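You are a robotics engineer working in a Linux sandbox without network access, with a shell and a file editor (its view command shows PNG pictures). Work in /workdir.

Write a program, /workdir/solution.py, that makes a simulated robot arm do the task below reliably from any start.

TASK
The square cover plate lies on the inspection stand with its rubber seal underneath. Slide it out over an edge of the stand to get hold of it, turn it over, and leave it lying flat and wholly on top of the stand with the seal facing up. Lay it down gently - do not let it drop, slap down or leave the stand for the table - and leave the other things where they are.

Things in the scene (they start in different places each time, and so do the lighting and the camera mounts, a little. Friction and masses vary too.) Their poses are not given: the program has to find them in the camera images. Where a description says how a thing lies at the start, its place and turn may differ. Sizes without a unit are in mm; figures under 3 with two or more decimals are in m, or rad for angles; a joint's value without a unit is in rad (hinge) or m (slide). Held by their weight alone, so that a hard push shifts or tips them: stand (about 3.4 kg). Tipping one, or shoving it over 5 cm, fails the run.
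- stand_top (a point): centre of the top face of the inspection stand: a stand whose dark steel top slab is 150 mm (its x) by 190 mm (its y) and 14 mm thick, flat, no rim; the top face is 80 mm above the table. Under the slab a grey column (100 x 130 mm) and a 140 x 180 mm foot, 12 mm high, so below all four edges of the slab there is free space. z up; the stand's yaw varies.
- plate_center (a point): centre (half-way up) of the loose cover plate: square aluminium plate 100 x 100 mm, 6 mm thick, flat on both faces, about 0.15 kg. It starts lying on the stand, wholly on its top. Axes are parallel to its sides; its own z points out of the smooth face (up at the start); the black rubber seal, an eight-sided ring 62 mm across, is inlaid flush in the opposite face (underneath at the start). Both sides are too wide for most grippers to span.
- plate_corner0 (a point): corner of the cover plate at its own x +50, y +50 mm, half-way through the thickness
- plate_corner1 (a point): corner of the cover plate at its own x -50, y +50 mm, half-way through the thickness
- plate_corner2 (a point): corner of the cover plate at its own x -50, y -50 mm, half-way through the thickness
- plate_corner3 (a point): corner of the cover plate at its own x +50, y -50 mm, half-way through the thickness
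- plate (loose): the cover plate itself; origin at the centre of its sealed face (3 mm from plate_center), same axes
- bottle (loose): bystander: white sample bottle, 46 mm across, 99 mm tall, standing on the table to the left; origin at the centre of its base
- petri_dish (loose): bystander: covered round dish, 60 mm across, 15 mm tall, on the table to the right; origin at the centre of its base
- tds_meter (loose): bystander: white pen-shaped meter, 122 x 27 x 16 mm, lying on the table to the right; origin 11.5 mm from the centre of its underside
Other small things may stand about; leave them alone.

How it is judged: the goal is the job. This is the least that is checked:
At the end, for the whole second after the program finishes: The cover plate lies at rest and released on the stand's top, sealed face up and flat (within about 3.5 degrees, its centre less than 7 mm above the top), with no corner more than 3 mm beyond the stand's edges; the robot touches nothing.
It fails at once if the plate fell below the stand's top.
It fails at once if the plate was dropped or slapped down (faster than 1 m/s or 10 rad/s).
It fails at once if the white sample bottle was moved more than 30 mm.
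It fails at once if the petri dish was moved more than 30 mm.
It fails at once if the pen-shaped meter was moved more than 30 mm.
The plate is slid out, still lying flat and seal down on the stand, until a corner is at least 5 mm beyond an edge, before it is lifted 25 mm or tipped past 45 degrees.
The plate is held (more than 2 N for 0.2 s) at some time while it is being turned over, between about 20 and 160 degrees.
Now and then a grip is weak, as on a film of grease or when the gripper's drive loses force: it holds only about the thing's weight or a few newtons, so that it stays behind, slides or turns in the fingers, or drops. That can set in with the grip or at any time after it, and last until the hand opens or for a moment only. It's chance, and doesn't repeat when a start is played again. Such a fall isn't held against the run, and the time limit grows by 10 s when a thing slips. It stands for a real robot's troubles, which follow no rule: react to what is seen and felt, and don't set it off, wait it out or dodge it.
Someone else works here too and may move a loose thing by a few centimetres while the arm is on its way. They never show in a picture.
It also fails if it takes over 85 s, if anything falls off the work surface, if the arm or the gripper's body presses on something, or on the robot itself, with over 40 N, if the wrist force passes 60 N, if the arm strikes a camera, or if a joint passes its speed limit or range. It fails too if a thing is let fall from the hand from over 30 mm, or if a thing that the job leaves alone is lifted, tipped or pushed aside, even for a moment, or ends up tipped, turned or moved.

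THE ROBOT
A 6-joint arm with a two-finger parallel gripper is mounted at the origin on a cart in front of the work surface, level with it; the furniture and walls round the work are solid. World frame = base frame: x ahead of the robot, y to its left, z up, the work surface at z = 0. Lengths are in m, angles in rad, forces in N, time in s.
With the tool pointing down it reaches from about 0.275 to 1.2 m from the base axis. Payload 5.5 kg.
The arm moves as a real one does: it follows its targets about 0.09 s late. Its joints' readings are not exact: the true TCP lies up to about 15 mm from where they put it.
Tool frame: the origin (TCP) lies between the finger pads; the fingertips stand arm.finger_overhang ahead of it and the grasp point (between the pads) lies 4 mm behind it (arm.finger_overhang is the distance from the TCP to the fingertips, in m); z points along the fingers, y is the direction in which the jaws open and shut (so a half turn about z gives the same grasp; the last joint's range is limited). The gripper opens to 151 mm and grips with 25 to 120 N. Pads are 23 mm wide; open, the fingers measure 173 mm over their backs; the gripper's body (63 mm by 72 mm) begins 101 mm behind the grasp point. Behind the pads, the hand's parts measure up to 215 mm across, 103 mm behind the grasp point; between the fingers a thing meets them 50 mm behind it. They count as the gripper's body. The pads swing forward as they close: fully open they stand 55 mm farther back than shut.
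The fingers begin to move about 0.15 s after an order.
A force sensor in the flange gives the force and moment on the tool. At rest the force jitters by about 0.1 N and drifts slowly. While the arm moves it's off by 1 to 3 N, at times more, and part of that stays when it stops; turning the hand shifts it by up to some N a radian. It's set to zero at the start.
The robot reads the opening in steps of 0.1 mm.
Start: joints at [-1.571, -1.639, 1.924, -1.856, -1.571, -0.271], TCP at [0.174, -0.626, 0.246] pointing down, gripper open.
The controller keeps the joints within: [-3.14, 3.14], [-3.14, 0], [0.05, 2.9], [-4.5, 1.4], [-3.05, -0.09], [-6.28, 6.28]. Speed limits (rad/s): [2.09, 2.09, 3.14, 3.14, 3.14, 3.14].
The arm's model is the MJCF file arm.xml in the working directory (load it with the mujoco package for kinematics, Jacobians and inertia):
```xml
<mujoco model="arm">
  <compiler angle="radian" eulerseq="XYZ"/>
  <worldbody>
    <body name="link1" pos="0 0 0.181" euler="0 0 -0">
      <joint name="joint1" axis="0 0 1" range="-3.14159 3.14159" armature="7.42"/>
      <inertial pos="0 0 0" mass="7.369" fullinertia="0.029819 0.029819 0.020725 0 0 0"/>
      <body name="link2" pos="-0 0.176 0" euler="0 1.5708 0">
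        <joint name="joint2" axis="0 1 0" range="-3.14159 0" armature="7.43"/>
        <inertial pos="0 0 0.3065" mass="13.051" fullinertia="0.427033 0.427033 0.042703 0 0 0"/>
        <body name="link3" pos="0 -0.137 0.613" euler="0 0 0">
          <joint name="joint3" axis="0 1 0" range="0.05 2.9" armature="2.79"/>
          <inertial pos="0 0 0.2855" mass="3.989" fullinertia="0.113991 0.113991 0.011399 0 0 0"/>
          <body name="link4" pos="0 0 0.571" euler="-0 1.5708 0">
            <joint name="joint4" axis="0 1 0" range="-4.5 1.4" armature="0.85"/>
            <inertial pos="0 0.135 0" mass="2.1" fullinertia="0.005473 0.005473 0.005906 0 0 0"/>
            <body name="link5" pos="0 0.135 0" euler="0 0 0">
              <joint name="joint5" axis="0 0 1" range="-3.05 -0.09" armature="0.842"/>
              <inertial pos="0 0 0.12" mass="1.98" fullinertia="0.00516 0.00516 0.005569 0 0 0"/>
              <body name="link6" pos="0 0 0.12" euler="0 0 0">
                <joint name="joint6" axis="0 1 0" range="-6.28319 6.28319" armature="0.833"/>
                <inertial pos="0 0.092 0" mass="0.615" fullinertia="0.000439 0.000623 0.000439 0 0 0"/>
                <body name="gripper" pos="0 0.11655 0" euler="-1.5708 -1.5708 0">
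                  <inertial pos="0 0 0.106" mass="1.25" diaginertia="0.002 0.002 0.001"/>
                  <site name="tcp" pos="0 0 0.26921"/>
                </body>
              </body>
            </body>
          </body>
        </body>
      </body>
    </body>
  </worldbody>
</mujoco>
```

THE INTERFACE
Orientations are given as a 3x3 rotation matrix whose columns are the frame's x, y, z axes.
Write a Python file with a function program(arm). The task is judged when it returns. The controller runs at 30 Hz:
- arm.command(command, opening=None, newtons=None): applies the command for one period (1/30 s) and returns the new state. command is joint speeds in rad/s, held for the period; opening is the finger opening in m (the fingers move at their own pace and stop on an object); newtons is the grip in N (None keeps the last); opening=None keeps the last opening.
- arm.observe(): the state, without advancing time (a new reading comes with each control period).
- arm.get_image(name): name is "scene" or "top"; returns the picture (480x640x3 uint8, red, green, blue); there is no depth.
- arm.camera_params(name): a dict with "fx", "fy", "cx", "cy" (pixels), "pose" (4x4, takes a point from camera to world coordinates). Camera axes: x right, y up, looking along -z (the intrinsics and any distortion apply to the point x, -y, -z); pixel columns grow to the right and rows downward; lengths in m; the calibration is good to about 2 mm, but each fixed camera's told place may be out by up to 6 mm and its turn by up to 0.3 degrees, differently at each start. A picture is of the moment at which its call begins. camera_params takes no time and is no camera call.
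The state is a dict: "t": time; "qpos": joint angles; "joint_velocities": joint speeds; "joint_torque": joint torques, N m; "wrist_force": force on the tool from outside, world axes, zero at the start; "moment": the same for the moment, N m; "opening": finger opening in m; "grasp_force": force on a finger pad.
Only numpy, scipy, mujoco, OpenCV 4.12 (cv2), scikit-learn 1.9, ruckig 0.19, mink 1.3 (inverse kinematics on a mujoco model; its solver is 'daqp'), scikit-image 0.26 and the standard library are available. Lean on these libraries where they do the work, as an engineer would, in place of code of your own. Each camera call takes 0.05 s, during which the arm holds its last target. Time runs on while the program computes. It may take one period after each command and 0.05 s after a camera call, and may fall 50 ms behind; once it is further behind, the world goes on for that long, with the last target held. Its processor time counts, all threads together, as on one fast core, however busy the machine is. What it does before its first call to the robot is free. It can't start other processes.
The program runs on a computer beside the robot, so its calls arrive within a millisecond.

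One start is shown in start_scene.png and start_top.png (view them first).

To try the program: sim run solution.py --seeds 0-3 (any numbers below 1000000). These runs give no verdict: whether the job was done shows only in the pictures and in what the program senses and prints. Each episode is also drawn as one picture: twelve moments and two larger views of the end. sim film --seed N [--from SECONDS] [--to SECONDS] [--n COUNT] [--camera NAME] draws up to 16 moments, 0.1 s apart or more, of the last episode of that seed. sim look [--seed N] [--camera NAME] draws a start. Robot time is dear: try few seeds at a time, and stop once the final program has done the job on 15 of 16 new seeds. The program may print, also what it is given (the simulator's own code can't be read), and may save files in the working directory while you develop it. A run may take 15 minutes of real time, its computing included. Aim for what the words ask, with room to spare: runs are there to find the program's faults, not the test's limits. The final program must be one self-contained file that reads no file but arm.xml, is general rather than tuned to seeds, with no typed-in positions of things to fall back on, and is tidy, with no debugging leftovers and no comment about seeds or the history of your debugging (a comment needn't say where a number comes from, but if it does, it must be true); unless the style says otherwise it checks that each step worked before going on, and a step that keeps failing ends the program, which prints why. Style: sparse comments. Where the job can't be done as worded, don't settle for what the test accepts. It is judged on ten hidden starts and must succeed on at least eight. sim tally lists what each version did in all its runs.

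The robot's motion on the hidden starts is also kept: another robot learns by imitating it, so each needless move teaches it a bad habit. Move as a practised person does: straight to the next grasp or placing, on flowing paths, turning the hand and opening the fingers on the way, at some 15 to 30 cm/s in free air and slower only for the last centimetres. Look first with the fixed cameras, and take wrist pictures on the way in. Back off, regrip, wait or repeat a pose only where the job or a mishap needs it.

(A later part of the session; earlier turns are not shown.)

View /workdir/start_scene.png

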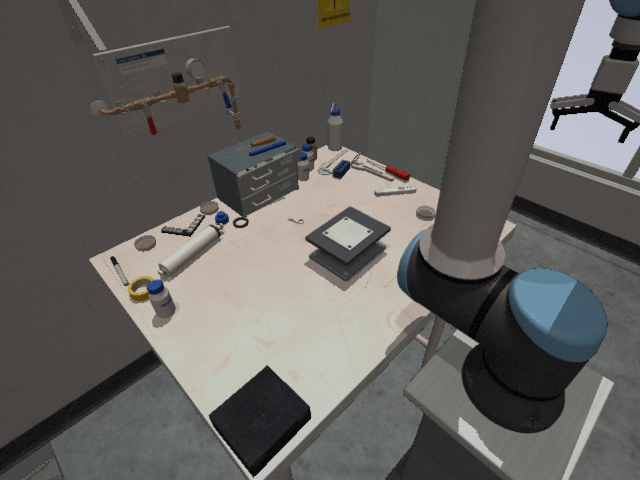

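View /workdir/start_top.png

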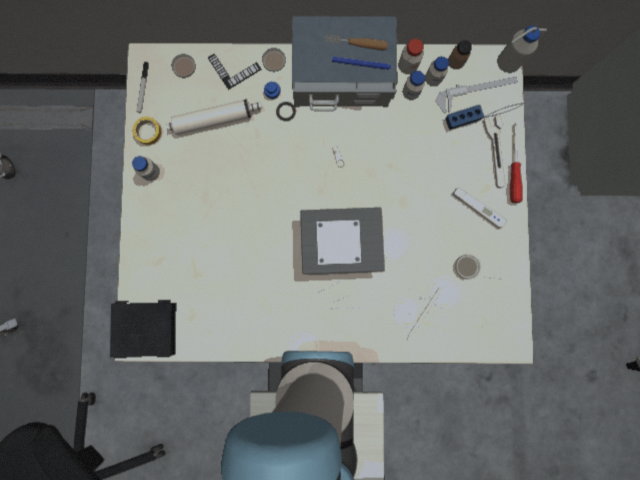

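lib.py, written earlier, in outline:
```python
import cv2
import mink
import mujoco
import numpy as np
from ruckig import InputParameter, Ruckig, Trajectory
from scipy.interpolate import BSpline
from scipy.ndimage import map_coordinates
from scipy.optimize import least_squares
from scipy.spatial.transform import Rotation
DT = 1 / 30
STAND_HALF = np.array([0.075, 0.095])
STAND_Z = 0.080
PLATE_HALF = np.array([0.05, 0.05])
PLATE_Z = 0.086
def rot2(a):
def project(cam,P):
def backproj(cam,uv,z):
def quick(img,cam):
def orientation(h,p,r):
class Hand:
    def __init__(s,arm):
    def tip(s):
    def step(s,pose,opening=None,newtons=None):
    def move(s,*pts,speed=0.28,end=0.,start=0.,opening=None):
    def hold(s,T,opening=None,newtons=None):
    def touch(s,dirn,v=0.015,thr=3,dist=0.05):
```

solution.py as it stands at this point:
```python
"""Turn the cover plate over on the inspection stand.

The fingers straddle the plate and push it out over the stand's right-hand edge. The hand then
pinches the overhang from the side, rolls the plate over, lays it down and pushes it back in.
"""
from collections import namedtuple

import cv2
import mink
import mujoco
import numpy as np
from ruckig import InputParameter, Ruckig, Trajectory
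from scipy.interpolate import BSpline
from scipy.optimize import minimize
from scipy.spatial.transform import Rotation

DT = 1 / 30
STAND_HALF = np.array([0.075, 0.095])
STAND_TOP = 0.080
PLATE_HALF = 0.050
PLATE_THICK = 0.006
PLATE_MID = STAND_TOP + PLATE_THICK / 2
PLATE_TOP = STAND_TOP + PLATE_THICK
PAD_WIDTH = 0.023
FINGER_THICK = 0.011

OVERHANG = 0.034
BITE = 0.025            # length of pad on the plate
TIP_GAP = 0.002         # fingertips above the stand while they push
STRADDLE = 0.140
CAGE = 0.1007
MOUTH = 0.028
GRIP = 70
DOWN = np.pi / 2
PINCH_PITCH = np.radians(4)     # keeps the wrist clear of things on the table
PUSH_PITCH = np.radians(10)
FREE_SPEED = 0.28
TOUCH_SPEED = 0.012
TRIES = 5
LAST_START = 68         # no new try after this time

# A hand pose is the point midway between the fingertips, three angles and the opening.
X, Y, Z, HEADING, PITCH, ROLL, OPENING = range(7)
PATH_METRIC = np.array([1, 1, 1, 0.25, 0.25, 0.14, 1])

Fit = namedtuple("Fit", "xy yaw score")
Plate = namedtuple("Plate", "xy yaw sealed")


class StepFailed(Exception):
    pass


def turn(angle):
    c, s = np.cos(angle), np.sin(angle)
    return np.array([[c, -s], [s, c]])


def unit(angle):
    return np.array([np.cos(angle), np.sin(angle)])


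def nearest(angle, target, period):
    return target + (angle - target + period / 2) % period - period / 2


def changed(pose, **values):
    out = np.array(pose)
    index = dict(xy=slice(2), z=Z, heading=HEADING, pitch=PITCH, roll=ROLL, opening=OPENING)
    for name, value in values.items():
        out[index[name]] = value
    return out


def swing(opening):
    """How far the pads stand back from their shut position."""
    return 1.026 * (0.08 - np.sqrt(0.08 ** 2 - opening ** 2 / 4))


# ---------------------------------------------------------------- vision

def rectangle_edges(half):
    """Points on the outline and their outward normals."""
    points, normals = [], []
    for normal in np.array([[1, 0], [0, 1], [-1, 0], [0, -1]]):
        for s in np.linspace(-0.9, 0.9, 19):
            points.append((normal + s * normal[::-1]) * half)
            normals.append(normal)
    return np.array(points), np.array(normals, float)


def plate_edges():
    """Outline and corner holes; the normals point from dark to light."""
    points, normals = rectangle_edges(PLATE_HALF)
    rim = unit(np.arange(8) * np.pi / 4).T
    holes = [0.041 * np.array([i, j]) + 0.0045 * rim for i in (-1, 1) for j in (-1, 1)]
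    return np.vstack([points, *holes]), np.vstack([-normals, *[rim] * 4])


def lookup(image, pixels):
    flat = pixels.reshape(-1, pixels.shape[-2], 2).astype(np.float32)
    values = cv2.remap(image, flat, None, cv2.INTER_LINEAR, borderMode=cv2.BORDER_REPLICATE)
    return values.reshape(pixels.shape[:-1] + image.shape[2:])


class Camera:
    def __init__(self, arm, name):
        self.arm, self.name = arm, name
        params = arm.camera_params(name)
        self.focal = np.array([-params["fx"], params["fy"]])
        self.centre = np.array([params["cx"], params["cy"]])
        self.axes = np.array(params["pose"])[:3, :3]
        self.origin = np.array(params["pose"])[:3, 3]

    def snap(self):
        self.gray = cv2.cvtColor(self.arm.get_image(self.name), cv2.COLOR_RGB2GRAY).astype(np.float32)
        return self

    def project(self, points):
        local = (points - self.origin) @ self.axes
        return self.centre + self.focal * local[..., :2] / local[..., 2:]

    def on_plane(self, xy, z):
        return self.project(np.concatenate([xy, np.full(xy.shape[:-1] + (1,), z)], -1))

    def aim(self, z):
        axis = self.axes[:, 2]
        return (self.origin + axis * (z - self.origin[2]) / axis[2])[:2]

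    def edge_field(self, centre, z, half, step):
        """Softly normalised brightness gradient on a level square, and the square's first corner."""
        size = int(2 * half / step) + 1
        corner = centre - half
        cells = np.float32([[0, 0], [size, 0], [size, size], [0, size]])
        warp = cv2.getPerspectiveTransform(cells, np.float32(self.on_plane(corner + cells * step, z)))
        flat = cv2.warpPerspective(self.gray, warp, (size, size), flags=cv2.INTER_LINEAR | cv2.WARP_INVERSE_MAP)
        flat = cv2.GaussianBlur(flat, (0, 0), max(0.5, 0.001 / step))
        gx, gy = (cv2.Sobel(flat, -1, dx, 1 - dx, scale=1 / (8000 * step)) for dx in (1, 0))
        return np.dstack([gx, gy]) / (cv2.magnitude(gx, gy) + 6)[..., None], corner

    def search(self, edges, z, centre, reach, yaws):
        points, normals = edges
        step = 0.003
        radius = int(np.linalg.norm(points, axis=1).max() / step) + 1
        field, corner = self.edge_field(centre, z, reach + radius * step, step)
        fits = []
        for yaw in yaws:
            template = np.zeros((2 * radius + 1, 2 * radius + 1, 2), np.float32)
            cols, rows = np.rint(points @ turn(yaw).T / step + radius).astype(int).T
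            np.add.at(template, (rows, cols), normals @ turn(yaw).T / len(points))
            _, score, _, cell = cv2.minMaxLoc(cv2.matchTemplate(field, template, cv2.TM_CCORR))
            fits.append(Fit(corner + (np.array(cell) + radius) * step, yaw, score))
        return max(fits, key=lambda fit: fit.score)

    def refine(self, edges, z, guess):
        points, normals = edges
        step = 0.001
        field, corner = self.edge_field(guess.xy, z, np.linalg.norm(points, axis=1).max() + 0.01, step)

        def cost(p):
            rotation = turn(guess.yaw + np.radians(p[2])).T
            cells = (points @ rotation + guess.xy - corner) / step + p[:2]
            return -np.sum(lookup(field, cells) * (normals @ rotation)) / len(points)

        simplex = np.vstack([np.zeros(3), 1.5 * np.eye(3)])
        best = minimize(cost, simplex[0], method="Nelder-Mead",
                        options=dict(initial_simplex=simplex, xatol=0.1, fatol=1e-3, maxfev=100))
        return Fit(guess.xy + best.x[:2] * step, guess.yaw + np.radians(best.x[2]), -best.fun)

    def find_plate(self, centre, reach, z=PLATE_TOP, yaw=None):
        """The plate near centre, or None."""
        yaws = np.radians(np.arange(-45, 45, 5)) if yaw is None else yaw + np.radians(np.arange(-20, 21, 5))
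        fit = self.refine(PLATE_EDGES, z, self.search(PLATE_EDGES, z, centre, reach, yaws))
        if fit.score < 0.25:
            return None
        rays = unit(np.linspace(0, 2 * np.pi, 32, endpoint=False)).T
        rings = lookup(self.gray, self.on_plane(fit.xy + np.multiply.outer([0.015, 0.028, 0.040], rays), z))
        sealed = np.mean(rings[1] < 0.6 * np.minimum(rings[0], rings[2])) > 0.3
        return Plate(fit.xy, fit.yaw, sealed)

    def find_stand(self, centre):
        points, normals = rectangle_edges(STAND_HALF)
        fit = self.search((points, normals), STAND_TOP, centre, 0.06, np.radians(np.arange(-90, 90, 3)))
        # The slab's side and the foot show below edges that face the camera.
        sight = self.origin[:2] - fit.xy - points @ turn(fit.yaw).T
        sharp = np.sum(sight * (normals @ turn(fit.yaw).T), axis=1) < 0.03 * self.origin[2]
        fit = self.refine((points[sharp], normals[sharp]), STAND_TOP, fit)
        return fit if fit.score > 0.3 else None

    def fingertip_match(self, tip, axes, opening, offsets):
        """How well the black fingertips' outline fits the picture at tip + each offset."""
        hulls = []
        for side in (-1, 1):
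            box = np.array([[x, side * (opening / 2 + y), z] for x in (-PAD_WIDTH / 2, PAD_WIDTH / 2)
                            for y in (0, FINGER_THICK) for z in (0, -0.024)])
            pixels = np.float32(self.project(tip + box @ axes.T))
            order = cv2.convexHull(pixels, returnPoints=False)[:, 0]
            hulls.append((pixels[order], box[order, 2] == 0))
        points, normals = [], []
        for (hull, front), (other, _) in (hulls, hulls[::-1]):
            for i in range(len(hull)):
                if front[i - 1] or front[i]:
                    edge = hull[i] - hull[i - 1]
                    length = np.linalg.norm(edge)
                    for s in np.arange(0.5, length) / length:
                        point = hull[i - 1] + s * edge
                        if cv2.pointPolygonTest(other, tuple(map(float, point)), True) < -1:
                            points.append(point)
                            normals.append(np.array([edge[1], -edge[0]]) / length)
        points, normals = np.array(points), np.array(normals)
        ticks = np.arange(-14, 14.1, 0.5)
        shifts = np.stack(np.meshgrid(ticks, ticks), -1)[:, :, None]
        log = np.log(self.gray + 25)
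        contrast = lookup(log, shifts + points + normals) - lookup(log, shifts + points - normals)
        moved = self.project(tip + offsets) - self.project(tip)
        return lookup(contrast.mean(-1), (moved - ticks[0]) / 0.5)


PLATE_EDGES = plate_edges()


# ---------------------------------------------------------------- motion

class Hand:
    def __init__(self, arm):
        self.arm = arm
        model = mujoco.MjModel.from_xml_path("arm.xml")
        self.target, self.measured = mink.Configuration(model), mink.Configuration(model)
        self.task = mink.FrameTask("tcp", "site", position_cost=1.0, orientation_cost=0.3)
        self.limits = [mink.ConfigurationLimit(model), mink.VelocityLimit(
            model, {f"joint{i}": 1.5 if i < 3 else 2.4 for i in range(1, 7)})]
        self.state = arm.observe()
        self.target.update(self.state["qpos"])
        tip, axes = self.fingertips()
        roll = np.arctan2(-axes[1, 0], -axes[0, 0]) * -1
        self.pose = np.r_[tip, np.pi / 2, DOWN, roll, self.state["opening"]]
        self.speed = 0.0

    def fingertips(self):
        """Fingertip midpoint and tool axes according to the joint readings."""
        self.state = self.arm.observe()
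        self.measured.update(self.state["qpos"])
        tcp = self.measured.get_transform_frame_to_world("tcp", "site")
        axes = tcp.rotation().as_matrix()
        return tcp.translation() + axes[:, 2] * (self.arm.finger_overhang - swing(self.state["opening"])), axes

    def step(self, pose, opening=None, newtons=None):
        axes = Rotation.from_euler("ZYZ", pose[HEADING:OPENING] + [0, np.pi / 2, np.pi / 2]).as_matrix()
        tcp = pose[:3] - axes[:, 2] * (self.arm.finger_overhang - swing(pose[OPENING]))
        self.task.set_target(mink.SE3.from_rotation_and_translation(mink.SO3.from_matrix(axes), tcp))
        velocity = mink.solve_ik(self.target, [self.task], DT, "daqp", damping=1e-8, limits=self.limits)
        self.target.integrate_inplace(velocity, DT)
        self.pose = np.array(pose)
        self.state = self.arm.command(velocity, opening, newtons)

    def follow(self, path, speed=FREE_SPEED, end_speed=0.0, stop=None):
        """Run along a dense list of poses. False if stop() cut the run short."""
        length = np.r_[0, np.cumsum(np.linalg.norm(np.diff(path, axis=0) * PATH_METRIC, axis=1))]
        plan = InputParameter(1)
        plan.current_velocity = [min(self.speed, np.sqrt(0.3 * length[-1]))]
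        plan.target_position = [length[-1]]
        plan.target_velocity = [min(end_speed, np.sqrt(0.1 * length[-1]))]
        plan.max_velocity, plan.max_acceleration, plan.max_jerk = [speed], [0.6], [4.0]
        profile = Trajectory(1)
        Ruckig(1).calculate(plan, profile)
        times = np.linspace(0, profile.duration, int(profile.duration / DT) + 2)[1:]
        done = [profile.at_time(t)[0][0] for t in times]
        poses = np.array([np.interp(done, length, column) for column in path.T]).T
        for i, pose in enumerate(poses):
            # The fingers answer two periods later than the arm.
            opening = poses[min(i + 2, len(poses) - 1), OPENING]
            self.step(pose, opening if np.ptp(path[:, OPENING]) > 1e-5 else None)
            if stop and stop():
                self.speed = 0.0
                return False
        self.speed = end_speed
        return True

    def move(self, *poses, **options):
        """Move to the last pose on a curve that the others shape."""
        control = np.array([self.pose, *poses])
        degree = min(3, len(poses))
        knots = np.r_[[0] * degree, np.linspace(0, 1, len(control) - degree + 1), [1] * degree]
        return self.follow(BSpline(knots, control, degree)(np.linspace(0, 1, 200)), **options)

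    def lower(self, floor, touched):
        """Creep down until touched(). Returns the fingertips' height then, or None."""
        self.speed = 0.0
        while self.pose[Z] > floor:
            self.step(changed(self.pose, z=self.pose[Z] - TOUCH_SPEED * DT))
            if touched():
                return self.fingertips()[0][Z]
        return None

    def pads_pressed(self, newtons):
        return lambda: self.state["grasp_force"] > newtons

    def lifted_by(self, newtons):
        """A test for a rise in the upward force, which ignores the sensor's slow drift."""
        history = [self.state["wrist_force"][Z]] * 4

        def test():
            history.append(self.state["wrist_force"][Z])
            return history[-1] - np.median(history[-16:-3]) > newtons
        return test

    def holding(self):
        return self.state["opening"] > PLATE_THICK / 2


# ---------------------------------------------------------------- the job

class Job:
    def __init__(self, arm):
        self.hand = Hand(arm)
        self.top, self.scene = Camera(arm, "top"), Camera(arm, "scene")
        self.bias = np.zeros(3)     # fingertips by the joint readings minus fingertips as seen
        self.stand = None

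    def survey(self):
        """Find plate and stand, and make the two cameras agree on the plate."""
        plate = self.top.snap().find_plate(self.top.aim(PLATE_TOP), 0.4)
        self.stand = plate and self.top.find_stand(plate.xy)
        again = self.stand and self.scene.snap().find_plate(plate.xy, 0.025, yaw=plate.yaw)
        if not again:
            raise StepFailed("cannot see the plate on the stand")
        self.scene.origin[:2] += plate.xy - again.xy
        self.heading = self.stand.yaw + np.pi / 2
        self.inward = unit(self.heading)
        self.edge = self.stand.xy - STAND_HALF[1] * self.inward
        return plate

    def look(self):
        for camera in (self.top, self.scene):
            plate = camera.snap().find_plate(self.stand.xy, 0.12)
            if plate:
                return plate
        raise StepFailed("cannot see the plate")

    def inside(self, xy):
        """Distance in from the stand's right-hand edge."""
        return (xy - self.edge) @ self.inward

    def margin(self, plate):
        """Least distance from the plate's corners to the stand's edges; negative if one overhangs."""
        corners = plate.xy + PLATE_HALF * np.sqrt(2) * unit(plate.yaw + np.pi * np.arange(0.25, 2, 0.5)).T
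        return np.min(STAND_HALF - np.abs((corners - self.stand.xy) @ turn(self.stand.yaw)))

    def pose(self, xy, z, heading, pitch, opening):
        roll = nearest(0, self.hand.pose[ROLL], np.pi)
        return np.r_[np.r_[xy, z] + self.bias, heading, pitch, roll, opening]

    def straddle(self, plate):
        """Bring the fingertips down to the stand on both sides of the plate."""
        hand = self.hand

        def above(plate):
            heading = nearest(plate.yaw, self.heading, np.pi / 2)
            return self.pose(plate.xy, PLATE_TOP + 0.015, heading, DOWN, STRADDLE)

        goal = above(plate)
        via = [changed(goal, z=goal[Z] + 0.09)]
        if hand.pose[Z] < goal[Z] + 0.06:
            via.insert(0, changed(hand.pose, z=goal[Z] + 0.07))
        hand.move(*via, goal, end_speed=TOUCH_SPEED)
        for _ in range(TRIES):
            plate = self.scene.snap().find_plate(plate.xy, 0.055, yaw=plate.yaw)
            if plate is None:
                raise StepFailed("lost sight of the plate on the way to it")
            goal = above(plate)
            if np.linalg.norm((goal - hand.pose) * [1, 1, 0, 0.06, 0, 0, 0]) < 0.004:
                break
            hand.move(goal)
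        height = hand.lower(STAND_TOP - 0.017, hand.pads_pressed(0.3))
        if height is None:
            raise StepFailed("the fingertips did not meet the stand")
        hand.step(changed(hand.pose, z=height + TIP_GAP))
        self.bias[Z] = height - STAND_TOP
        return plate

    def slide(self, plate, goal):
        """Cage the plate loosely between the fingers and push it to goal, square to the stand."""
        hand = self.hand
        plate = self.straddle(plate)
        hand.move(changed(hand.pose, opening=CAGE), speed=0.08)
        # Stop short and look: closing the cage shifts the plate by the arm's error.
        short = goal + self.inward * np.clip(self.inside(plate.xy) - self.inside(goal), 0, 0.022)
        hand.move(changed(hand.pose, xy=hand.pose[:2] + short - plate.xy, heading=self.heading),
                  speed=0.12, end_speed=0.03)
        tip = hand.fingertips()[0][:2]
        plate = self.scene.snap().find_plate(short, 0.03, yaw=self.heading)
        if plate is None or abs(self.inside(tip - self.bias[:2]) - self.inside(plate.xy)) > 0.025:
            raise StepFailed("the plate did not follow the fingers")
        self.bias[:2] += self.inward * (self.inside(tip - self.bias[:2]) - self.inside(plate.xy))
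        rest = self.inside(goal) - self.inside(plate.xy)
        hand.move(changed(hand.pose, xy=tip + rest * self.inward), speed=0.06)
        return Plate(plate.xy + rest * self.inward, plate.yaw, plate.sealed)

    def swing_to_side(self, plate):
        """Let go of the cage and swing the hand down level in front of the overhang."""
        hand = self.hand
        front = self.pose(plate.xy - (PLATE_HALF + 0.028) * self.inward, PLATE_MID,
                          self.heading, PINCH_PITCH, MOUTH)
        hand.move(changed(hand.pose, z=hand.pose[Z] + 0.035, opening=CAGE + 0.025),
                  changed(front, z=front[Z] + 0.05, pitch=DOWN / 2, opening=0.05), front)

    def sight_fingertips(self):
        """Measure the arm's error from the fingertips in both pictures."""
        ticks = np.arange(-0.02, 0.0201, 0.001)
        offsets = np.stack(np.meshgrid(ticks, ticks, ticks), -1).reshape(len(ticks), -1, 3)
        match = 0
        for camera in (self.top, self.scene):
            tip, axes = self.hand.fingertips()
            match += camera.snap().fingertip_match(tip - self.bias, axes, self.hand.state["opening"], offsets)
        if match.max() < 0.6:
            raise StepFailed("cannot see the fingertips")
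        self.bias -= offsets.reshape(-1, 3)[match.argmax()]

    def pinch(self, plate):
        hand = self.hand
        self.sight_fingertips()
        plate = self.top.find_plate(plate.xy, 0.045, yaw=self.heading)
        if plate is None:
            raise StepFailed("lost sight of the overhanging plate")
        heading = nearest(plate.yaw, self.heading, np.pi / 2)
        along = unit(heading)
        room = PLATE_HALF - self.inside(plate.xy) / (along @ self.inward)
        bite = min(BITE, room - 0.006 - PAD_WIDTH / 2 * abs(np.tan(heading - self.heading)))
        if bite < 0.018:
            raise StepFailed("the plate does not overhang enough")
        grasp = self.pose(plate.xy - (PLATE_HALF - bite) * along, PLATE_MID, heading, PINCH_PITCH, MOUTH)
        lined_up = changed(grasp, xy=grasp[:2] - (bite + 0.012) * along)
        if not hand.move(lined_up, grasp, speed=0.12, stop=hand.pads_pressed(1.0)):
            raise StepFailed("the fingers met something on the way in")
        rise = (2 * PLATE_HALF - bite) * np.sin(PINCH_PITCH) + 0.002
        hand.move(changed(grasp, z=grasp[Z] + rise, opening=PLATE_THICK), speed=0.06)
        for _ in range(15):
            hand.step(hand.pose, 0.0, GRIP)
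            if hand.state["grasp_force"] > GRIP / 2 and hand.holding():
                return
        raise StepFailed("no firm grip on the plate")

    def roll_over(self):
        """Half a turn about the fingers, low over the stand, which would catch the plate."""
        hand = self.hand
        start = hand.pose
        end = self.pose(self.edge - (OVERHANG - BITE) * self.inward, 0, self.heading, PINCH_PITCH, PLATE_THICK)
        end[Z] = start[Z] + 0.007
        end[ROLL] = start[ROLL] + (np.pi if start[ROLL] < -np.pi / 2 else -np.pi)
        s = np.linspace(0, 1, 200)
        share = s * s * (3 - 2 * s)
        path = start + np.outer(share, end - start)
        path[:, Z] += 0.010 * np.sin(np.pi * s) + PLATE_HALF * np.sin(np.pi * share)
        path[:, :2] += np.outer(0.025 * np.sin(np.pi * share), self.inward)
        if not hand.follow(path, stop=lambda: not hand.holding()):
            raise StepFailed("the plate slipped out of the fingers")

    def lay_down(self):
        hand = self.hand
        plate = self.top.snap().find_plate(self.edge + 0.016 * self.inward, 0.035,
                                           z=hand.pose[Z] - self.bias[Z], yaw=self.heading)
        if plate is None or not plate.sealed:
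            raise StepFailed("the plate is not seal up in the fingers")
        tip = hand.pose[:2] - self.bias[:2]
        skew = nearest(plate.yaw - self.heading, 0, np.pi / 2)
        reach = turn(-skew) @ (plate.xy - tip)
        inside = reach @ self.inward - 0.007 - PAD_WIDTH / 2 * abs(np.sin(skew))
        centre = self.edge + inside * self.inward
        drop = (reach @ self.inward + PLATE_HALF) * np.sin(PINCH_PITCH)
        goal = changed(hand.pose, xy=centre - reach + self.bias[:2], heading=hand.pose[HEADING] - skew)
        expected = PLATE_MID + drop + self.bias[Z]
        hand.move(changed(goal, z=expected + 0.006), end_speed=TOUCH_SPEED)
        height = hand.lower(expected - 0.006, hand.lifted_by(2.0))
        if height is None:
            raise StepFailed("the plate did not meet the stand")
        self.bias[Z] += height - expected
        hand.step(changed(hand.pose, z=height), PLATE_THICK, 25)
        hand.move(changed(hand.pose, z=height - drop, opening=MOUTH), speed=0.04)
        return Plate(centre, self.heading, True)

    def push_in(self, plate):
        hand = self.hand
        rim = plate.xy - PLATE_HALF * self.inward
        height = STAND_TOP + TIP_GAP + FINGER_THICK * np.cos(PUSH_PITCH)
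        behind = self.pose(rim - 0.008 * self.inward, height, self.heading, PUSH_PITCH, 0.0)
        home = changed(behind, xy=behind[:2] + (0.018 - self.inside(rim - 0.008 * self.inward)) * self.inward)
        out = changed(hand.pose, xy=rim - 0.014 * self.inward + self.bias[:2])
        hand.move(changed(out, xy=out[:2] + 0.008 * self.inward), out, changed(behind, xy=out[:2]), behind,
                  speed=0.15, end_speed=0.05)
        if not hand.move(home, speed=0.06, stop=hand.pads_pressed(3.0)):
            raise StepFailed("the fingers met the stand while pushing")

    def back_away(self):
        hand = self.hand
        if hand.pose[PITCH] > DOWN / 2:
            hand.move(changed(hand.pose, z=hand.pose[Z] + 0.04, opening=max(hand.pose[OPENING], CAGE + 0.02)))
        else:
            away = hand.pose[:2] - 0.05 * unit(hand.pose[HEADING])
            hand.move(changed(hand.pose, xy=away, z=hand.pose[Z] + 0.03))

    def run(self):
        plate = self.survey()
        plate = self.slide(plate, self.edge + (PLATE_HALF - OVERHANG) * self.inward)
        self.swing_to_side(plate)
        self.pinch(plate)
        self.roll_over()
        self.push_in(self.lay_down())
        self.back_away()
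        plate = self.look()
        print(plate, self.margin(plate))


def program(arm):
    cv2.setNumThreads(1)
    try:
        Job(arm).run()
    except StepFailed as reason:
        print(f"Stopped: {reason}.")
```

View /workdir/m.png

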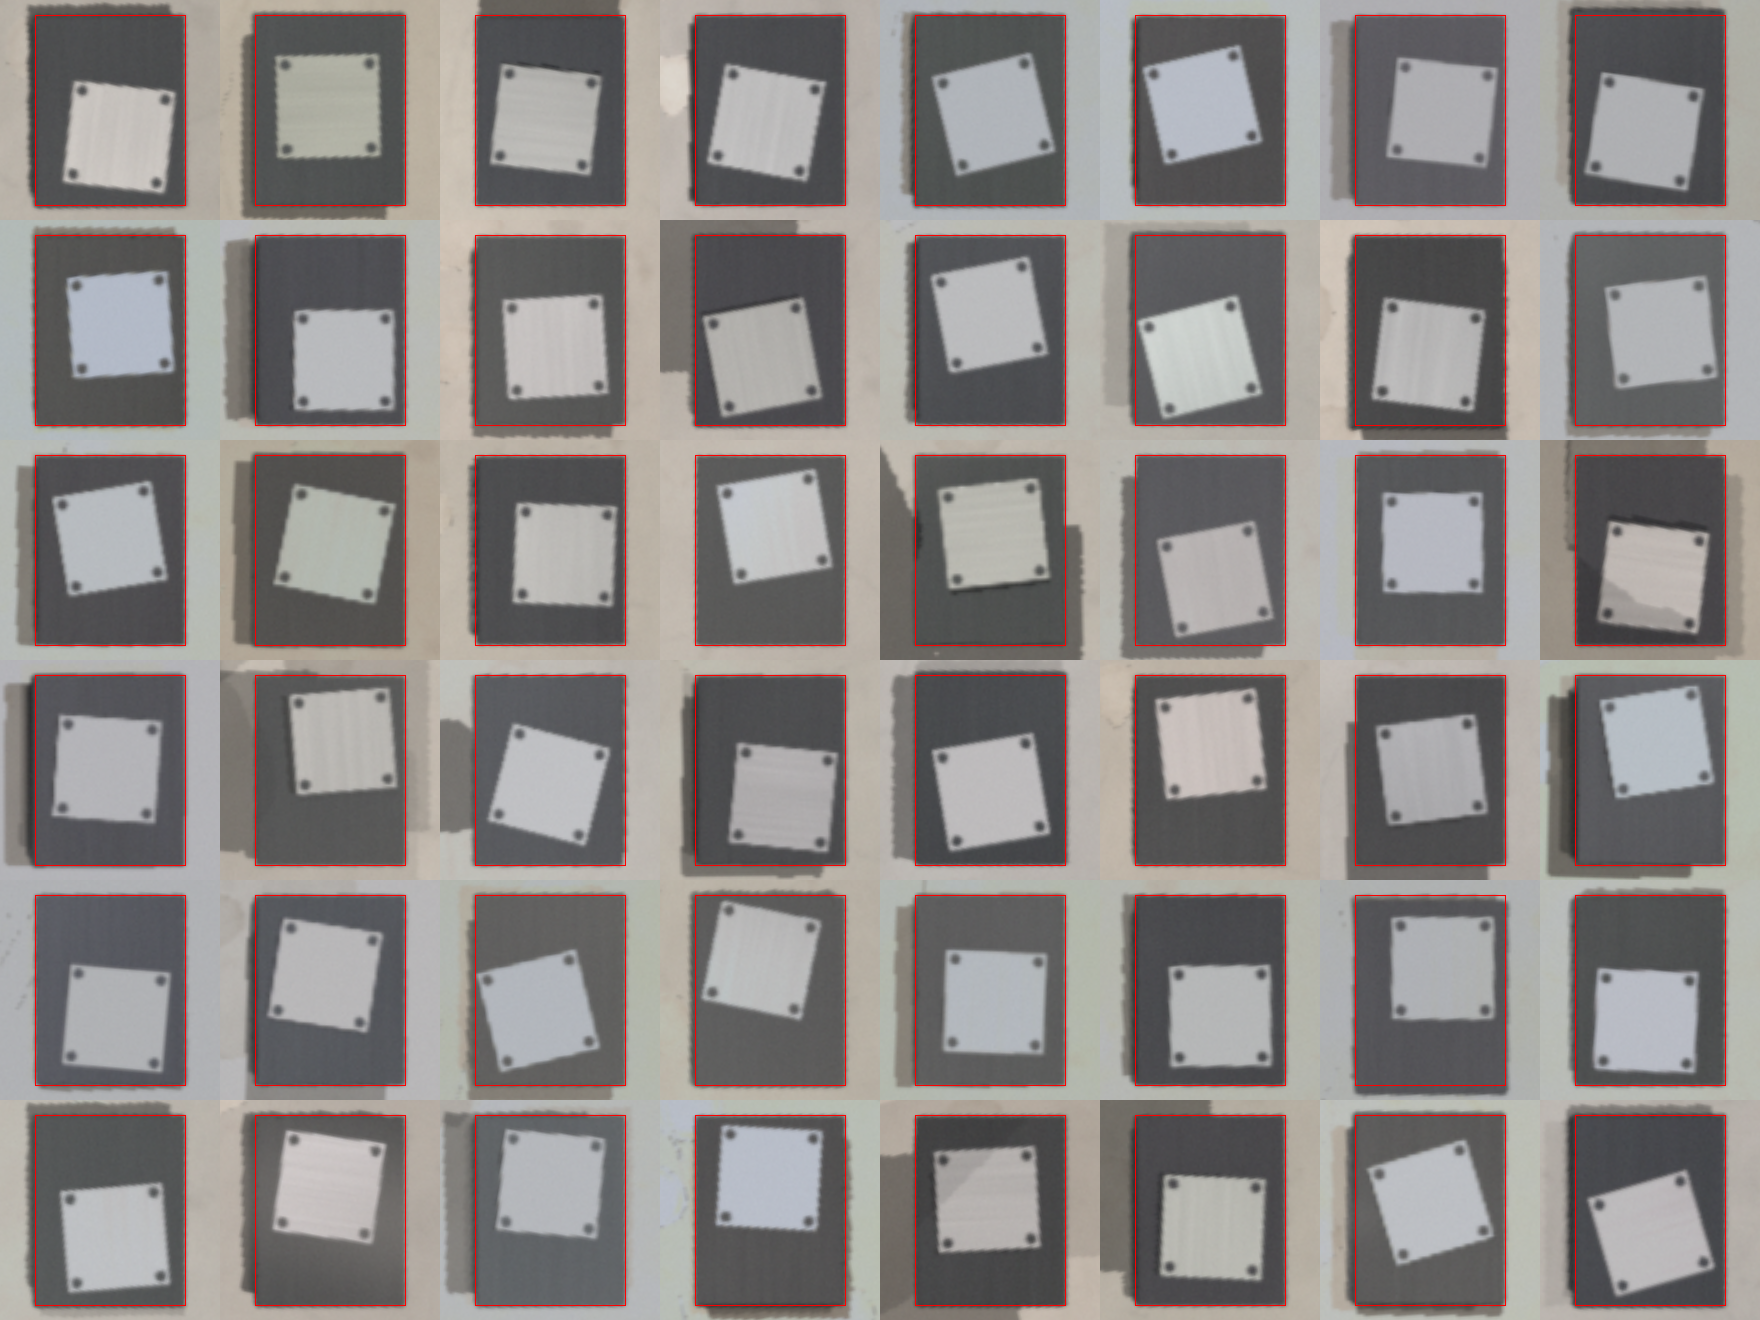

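```bash
cd /workdir; python - <<'E'
s=open('solution.py').read()
s=s.replace("roll = np.arctan2(-axes[1, 0], -axes[0, 0]) * -1","roll = np.arctan2(axes[1, 0], -axes[0, 0])").replace("fit.score < 0.25","fit.score < 0.3")
open('solution.py','w').write(s)
E
cat > wrap.txt <<'E'

import pickle as _pk
_program = program
class _Spy:
    def __init__(s,arm): s.a=arm; s.finger_overhang=arm.finger_overhang; s.log=[]; s.pics=[]; s.job=None; s.tag=''; s.ev=[]
    def observe(s): return s.a.observe()
    def camera_params(s,n): return s.a.camera_params(n)
    def get_image(s,n):
        st=s.a.observe(); im=s.a.get_image(n); s.pics.append((s.tag,n,st,im,s.job.bias.copy())); return im
    def command(s,v,o=None,n=None):
        st=s.a.command(v,o,n); s.log.append((s.tag,np.r_[st['t'],s.job.hand.pose,st['wrist_force'],st['opening'],st['grasp_force'],st['moment'],st['qpos']])); return st
def _wrap(name):
    f=getattr(Job,name)
    def g(self,*a,**k):
        sp=self.hand.arm; sp.job=self; old=sp.tag; sp.tag=name; n=len(sp.log); r='EXC'
        try:
            r=f(self,*a,**k); return r
        finally:
            L=np.array([l[1] for l in sp.log[n:]]) if len(sp.log)>n else np.zeros((1,22))
            if isinstance(r,Plate) and self.stand: r=f'{((r.xy-self.stand.xy)@turn(self.stand.yaw)*1000).round(1)} {np.degrees(nearest(r.yaw-self.stand.yaw,0,np.pi/2)):.1f} {r[2:]}'
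            print(f"{sp.observe()['t']:5.1f} {name} bias {(self.bias*1000).round(1)} dF {np.ptp(L[:,8:11],axis=0).round(0)} gf {L[:,12].min():.0f}-{L[:,12].max():.0f} w {L[-1,11]*1000:.1f} -> {r}"); sp.tag=old
    setattr(Job,name,g)
for _n in 'survey look straddle slide swing_to_side sight_fingertips pinch roll_over lay_down push_in back_away fetch'.split():
    if hasattr(Job,_n): _wrap(_n)
def program(arm):
    sp=_Spy(arm)
    try: _program(sp)
    finally:
        j=sp.job; name=f'd/r_{j.stand.xy[0]*1000:.0f}_{j.stand.xy[1]*1000:.0f}.pkl'; print(name,np.degrees(j.stand.yaw).round())
        _pk.dump((sp.log,sp.pics,{c.name:dict(arm.camera_params(c.name),origin=c.origin) for c in (j.top,j.scene)},tuple(j.stand)),open(name,'wb'))
E
cat > dev.sh <<'E'
cat solution.py $2 wrap.txt > dev.py; sim run dev.py --seeds $1
E
sh dev.sh 0-1
```

```text
seed 0: ran (8.35 s, 0.22 s of it while the program computed)
  peaks (forces smoothed over 0.04 s; joint_speed as a share of its limit): {'wrist_N': 10.46, 'joint_speed': 0.26}
  printed:
      0.3 survey bias [0. 0. 0.] dF [0. 0. 0.] gf 0-0 w 0.0 -> [ 8.4 25.5] 6.5 (np.False_,)
      5.2 straddle bias [0.  0.  7.7] dF [16.  6. 17.] gf 0-8 w 140.1 -> [ 7.5 25.4] 6.1 (np.False_,)
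      7.0 slide bias [0.  0.  7.7] dF [16.  6. 17.] gf 0-8 w 100.7 -> EXC
    Stopped: the plate did not follow the fingers.
    d/r_602_-14.pkl -14.0
seed 1: ran (12.82 s, 0.23 s of it while the program computed)
  peaks (forces smoothed over 0.04 s; joint_speed as a share of its limit): {'wrist_N': 11.53, 'joint_speed': 0.36}
  printed:
      0.3 survey bias [0. 0. 0.] dF [0. 0. 0.] gf 0-0 w 0.0 -> [-1. -3.] -1.3 (np.False_,)
      5.0 straddle bias [0.  0.  7.7] dF [11. 13. 18.] gf 0-9 w 140.1 -> [-1.1 -2.3] -1.3 (np.False_,)
      7.4 slide bias [  2.9 -12.7   7.7] dF [11. 13. 18.] gf 0-9 w 100.7 -> [  2.1 -79. ] -0.1 (np.False_,)
      9.5 swing_to_side bias [  2.9 -12.7   7.7] dF [4. 9. 5.] gf 0-1 w 28.1 -> None
      9.6 sight_fingertips bias [ 8.9 -9.7 -1.3] dF [0. 0. 0.] gf 0-0 w 0.0 -> None
     11.5 pinch bias [ 8.9 -9.7 -1.3] dF [2. 3. 3.] gf 0-61 w 2.8 -> EXC
    Stopped: no firm grip on the plate.
    d/r_493_7.pkl 13.0
seed 0 drawn, picture: /workdir/pics/film_7_0.png
seed 1 drawn, picture: /workdir/pics/film_7_1.png
2 run
```

```bash
cd /workdir; cat > view.py <<'E'
import pickle,sys,numpy as np,cv2
from lib import project
rows=[]
for f in sys.argv[1:]:
    log,pics,cams,stand=pickle.load(open(f,'rb')); row=[]
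    for tag,n,st,im,b in pics[2:]:
        c=cams[n]; u,v=project(c,np.r_[stand[0]+[0,-.06],.08]).astype(int)
        r=cv2.resize(im[v-55:v+55,u-70:u+70,::-1],None,fx=2.8,fy=2.8,interpolation=cv2.INTER_CUBIC); cv2.putText(r,f"{f[4:-4]} {tag} {st['t']:.1f}",(3,14),0,.5,(0,0,255),1); row.append(r)
    rows+=row
while len(rows)%5: rows.append(rows[0]*0)
cv2.imwrite('m.png',np.vstack([np.hstack(rows[i:i+5]) for i in range(0,len(rows),5)]))
E
cat > lg.py <<'E'
import pickle,sys,numpy as np
np.set_printoptions(suppress=True,linewidth=200)
log=pickle.load(open(sys.argv[1],'rb'))[0]; a,b=map(float,sys.argv[2:4]); k=int(sys.argv[4]) if len(sys.argv)>4 else 1
for tag,r in log[::k]:
    if a<=r[0]<=b: print(f'{r[0]:.2f} {tag:10s}',(r[1:4]*1000).round(1),np.degrees(r[4:7]).round(0),f'w {r[7]*1000:.1f}/{r[11]*1000:.1f} gf {r[12]:.1f} F',r[8:11].round(1))
E
python view.py d/r_602_-14.pkl d/r_493_7.pkl; python lg.py d/r_602_-14.pkl 5 7.1 2; python lg.py d/r_493_7.pkl 9.5 12
```

View /workdir/m.png

```text
5.00 straddle   [616.    8.3  88.2] [  82.   90. -180.] w 140.0/139.9 gf 0.0 F [-9.1 -3.7  0.1]
5.07 straddle   [616.    8.3  87.4] [  82.   90. -180.] w 140.0/139.9 gf 0.0 F [-9.  -3.9 -0.1]
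5.13 straddle   [616.    8.3  86.6] [  82.   90. -180.] w 140.0/140.1 gf 3.6 F [-11.2  -3.2   6.2]
5.20 slide      [616.    8.3  89.7] [  82.   90. -180.] w 140.0/139.9 gf 0.0 F [-9.3 -4.1 -1. ]
5.27 slide      [616.    8.3  89.7] [  82.   90. -180.] w 139.4/139.9 gf 0.0 F [-8.7 -4.2  0.3]
5.33 slide      [616.    8.3  89.7] [  82.   90. -180.] w 137.2/139.6 gf 0.0 F [-9.  -3.7 -0.8]
5.40 slide      [616.    8.3  89.7] [  82.   90. -180.] w 133.1/137.7 gf 0.0 F [-9.2 -3.2 -1.6]
5.47 slide      [616.    8.3  89.7] [  82.   90. -180.] w 128.1/134.2 gf 0.0 F [-9.3 -3.7 -0.8]
5.53 slide      [616.    8.3  89.7] [  82.   90. -180.] w 122.9/129.3 gf 0.0 F [-8.7 -4.  -0.6]
5.60 slide      [616.    8.3  89.7] [  82.   90. -180.] w 117.8/124.1 gf 0.0 F [-9.2 -3.7 -0.4]
5.67 slide      [616.    8.3  89.7] [  82.   90. -180.] w 112.6/119.1 gf 0.0 F [-8.4 -3.7 -0. ]
5.73 slide      [616.    8.3  89.7] [  82.   90. -180.] w 107.6/113.9 gf 0.0 F [-8.3 -4.   0.4]
5.80 slide      [616.    8.3  89.7] [  82.   90. -180.] w 103.5/108.8 gf 0.0 F [-8.8 -3.6 -0.5]
5.87 slide      [616.    8.3  89.7] [  82.   90. -180.] w 101.3/104.3 gf 0.0 F [-8.7 -3.8 -0. ]
5.93 slide      [616.    8.3  89.7] [  82.   90. -180.] w 100.7/101.6 gf 0.0 F [-8.6 -3.5 -0.1]
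6.00 slide      [616.    8.3  89.7] [  82.   90. -180.] w 100.7/100.8 gf 0.0 F [-8.6 -3.6 -0. ]
6.07 slide      [615.8   7.8  89.7] [  82.   90. -180.] w 100.7/100.7 gf 0.0 F [-8.9 -3.4 -0.2]
6.13 slide      [615.1   5.7  89.7] [  82.   90. -180.] w 100.7/100.7 gf 0.3 F [-8.9 -2.6 -0.6]
6.20 slide      [613.6   1.5  89.7] [  82.   90. -180.] w 100.7/100.7 gf 0.3 F [-8.3 -2.1 -0.1]
6.27 slide      [611.5  -4.6  89.7] [  81.   90. -180.] w 100.7/100.7 gf 0.3 F [-9.2 -2.5 -0.3]
6.33 slide      [609.1 -11.6  89.7] [  81.   90. -180.] w 100.7/100.7 gf 0.3 F [-9.  -2.7  0.4]
6.40 slide      [606.6 -18.6  89.7] [  80.   90. -180.] w 100.7/100.7 gf 0.3 F [-8.9 -2.6 -0.7]
6.47 slide      [604.2 -25.6  89.7] [  80.   90. -180.] w 100.7/100.7 gf 0.3 F [-9.4 -3.  -0.2]
6.53 slide      [601.7 -32.6  89.7] [  79.   90. -180.] w 100.7/100.7 gf 0.3 F [-9.4 -3.4 -0.2]
6.60 slide      [599.3 -39.7  89.7] [  78.   90. -180.] w 100.7/100.7 gf 0.3 F [-8.9 -3.2 -0.6]
6.67 slide      [596.8 -46.7  89.7] [  78.   90. -180.] w 100.7/100.7 gf 0.3 F [-7.6 -2.7 -0.6]
6.73 slide      [594.4 -53.7  89.7] [  77.   90. -180.] w 100.7/100.7 gf 0.3 F [-8.6 -3.  -0.3]
6.80 slide      [592.1 -60.1  89.7] [  77.   90. -180.] w 100.7/100.7 gf 0.3 F [-8.9 -2.9 -0.7]
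6.87 slide      [590.5 -64.9  89.7] [  76.   90. -180.] w 100.7/100.7 gf 0.3 F [-8.5 -2.7  0.4]
6.93 slide      [589.4 -67.8  89.7] [  76.   90. -180.] w 100.7/100.7 gf 0.3 F [-8.5 -2.9  0.1]
7.00 slide      [588.8 -69.8  89.7] [  76.   90. -180.] w 100.7/100.7 gf 0.3 F [-8.6 -2.5 -0.5]
9.59 pinch      [ 532.5 -158.4   90.7] [ 103.    4. -180.] w 28.0/28.0 gf 0.0 F [ 2.9  1.8 -1.7]
9.62 pinch      [ 532.5 -158.3   90.6] [ 103.    4. -180.] w 28.0/28.0 gf 0.0 F [ 2.9  1.6 -1.5]
9.66 pinch      [ 532.6 -157.9   90.4] [ 103.    4. -180.] w 28.0/28.0 gf 0.0 F [ 2.5  1.5 -1.4]
9.69 pinch      [ 532.8 -157.1   90.1] [ 103.    4. -180.] w 28.0/28.0 gf 0.0 F [ 3.   1.6 -1.4]
9.72 pinch      [ 533.1 -155.8   89.5] [ 103.    4. -180.] w 28.0/28.0 gf 0.0 F [ 2.9  0.9 -1.5]
9.76 pinch      [ 533.4 -153.8   88.8] [ 103.    4. -180.] w 28.0/28.0 gf 0.0 F [ 2.4  0.9 -1.1]
9.79 pinch      [ 533.7 -151.3   87.9] [ 103.    4. -180.] w 28.0/28.0 gf 0.0 F [ 2.3  0.1 -0.9]
9.82 pinch      [ 534.  -148.2   86.9] [ 103.    4. -180.] w 28.0/28.0 gf 0.0 F [ 2.9  0.7 -1.2]
9.86 pinch      [ 534.2 -144.7   86. ] [ 103.    4. -180.] w 28.0/28.0 gf 0.0 F [ 3.   0.4 -1.6]
9.89 pinch      [ 534.2 -141.    85.1] [ 104.    4. -180.] w 28.0/28.0 gf 0.0 F [ 3.1  0.5 -1.9]
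9.93 pinch      [ 534.1 -137.1   84.3] [ 104.    4. -180.] w 28.0/28.0 gf 0.0 F [ 2.8  1.  -2.2]
9.96 pinch      [ 533.8 -133.2   83.7] [ 104.    4. -180.] w 28.0/28.0 gf 0.0 F [ 2.8  1.1 -2.4]
9.99 pinch      [ 533.4 -129.3   83.1] [ 104.    4. -180.] w 28.0/28.0 gf 0.0 F [ 3.1  1.5 -2.8]
10.03 pinch      [ 532.9 -125.4   82.7] [ 104.    4. -180.] w 28.0/28.0 gf 0.0 F [ 3.4  1.4 -2.1]
10.06 pinch      [ 532.3 -121.5   82.4] [ 104.    4. -180.] w 28.0/28.0 gf 0.0 F [ 3.8  2.  -1.7]
10.09 pinch      [ 531.6 -117.7   82.1] [ 104.    4. -180.] w 28.0/28.0 gf 0.0 F [ 3.9  1.7 -2.2]
10.12 pinch      [ 530.9 -114.1   81.9] [ 104.    4. -180.] w 28.0/28.0 gf 0.0 F [ 3.6  1.6 -1.4]
10.16 pinch      [ 530.2 -110.8   81.8] [ 104.    4. -180.] w 28.0/28.0 gf 0.0 F [ 2.8  1.6 -1.5]
10.19 pinch      [ 529.6 -108.1   81.7] [ 104.    4. -180.] w 28.0/28.0 gf 0.0 F [ 3.2  2.9 -1.3]
10.22 pinch      [ 529.1 -106.1   81.7] [ 104.    4. -180.] w 28.0/28.0 gf 0.0 F [ 3.1  2.1 -1.8]
10.26 pinch      [ 528.8 -104.6   81.7] [ 104.    4. -180.] w 28.0/28.0 gf 0.0 F [ 3.3  2.3 -1.3]
10.29 pinch      [ 528.6 -103.7   81.7] [ 104.    4. -180.] w 28.0/28.0 gf 0.0 F [ 3.8  2.1 -1.8]
10.32 pinch      [ 528.5 -103.3   81.7] [ 104.    4. -180.] w 28.0/28.0 gf 0.0 F [ 3.1  2.  -1.6]
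10.36 pinch      [ 528.4 -103.1   81.7] [ 104.    4. -180.] w 28.0/28.0 gf 0.0 F [ 3.1  2.3 -1.8]
10.39 pinch      [ 528.4 -103.1   81.7] [ 104.    4. -180.] w 28.0/28.0 gf 0.0 F [ 2.8  2.2 -2. ]
10.43 pinch      [ 528.4 -103.1   81.7] [ 104.    4. -180.] w 28.0/28.0 gf 0.0 F [ 2.9  2.1 -1.7]
10.46 pinch      [ 528.4 -103.1   81.7] [ 104.    4. -180.] w 27.8/28.0 gf 0.0 F [ 3.   2.  -1.8]
10.49 pinch      [ 528.4 -103.1   81.9] [ 104.    4. -180.] w 27.4/28.0 gf 0.0 F [ 3.   1.9 -2. ]
10.53 pinch      [ 528.4 -103.1   82.2] [ 104.    4. -180.] w 26.5/28.0 gf 0.0 F [ 2.8  1.8 -2. ]
10.56 pinch      [ 528.4 -103.1   82.6] [ 104.    4. -180.] w 25.2/27.6 gf 0.0 F [ 3.1  1.7 -2.3]
10.59 pinch      [ 528.4 -103.1   83.1] [ 104.    4. -180.] w 23.6/26.8 gf 0.0 F [ 3.1  1.8 -2.3]
10.62 pinch      [ 528.4 -103.1   83.7] [ 104.    4. -180.] w 21.7/25.6 gf 0.0 F [ 3.4  1.6 -2.6]
10.66 pinch      [ 528.4 -103.1   84.4] [ 104.    4. -180.] w 19.8/24.2 gf 0.0 F [ 2.9  1.8 -2. ]
10.69 pinch      [ 528.4 -103.1   85. ] [ 104.    4. -180.] w 17.9/22.5 gf 0.0 F [ 2.9  1.5 -2.3]
10.72 pinch      [ 528.4 -103.1   85.6] [ 104.    4. -180.] w 16.1/20.6 gf 0.0 F [ 2.9  1.6 -2.5]
10.76 pinch      [ 528.4 -103.1   86.2] [ 104.    4. -180.] w 14.2/18.8 gf 0.0 F [ 2.7  1.9 -2.6]
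10.79 pinch      [ 528.4 -103.1   86.9] [ 104.    4. -180.] w 12.3/16.9 gf 0.0 F [ 2.9  2.  -2. ]
10.82 pinch      [ 528.4 -103.1   87.5] [ 104.    4. -180.] w 10.4/15.0 gf 0.0 F [ 2.7  2.3 -2.2]
10.86 pinch      [ 528.4 -103.1   88. ] [ 104.    4. -180.] w 8.8/13.1 gf 0.4 F [ 2.9  2.1 -2.6]
10.89 pinch      [ 528.4 -103.1   88.4] [ 104.    4. -180.] w 7.5/11.2 gf 0.4 F [ 3.   1.8 -2.8]
10.93 pinch      [ 528.4 -103.1   88.7] [ 104.    4. -180.] w 6.6/9.4 gf 0.4 F [ 3.   1.7 -2.5]
10.96 pinch      [ 528.4 -103.1   88.9] [ 104.    4. -180.] w 6.2/8.0 gf 0.5 F [ 2.9  2.3 -2. ]
10.99 pinch      [ 528.4 -103.1   88.9] [ 104.    4. -180.] w 6.0/7.0 gf 0.4 F [ 3.3  2.3 -2.1]
11.03 pinch      [ 528.4 -103.1   88.9] [ 104.    4. -180.] w 6.0/6.4 gf 1.4 F [ 3.   2.5 -2.9]
11.06 pinch      [ 528.4 -103.1   88.9] [ 104.    4. -180.] w 6.0/6.1 gf 1.6 F [ 2.8  2.2 -3.6]
11.09 pinch      [ 528.4 -103.1   88.9] [ 104.    4. -180.] w 6.0/6.0 gf 2.0 F [ 2.9  2.  -3.9]
11.12 pinch      [ 528.4 -103.1   88.9] [ 104.    4. -180.] w 6.0/6.0 gf 2.1 F [ 3.1  2.2 -3.9]
11.16 pinch      [ 528.4 -103.1   88.9] [ 104.    4. -180.] w 6.0/6.0 gf 2.1 F [ 3.1  2.2 -4.2]
11.19 pinch      [ 528.4 -103.1   88.9] [ 104.    4. -180.] w 6.0/4.8 gf 19.4 F [ 3.7  2.6 -2.7]
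11.22 pinch      [ 528.4 -103.1   88.9] [ 104.    4. -180.] w 6.0/2.8 gf 60.5 F [ 2.8  1.9 -4.4]
11.26 pinch      [ 528.4 -103.1   88.9] [ 104.    4. -180.] w 6.0/2.8 gf 60.5 F [ 3.2  2.1 -4. ]
11.29 pinch      [ 528.4 -103.1   88.9] [ 104.    4. -180.] w 6.0/2.8 gf 60.5 F [ 3.4  1.9 -4. ]
11.32 pinch      [ 528.4 -103.1   88.9] [ 104.    4. -180.] w 6.0/2.8 gf 60.5 F [ 3.3  1.9 -4.1]
11.36 pinch      [ 528.4 -103.1   88.9] [ 104.    4. -180.] w 6.0/2.8 gf 60.5 F [ 3.1  2.  -3.9]
11.39 pinch      [ 528.4 -103.1   88.9] [ 104.    4. -180.] w 6.0/2.8 gf 60.5 F [ 3.3  2.  -4.2]
11.43 pinch      [ 528.4 -103.1   88.9] [ 104.    4. -180.] w 6.0/2.8 gf 60.5 F [ 3.3  2.2 -4.2]
11.46 pinch      [ 528.4 -103.1   88.9] [ 104.    4. -180.] w 6.0/2.8 gf 60.5 F [ 3.   2.1 -4. ]
11.49 pinch      [ 528.4 -103.1   88.9] [ 104.    4. -180.] w 6.0/2.8 gf 60.5 F [ 3.1  2.  -4.2]
11.53 pinch      [ 528.4 -103.1   88.9] [ 104.    4. -180.] w 6.0/2.8 gf 60.5 F [ 3.   2.1 -4.2]
```

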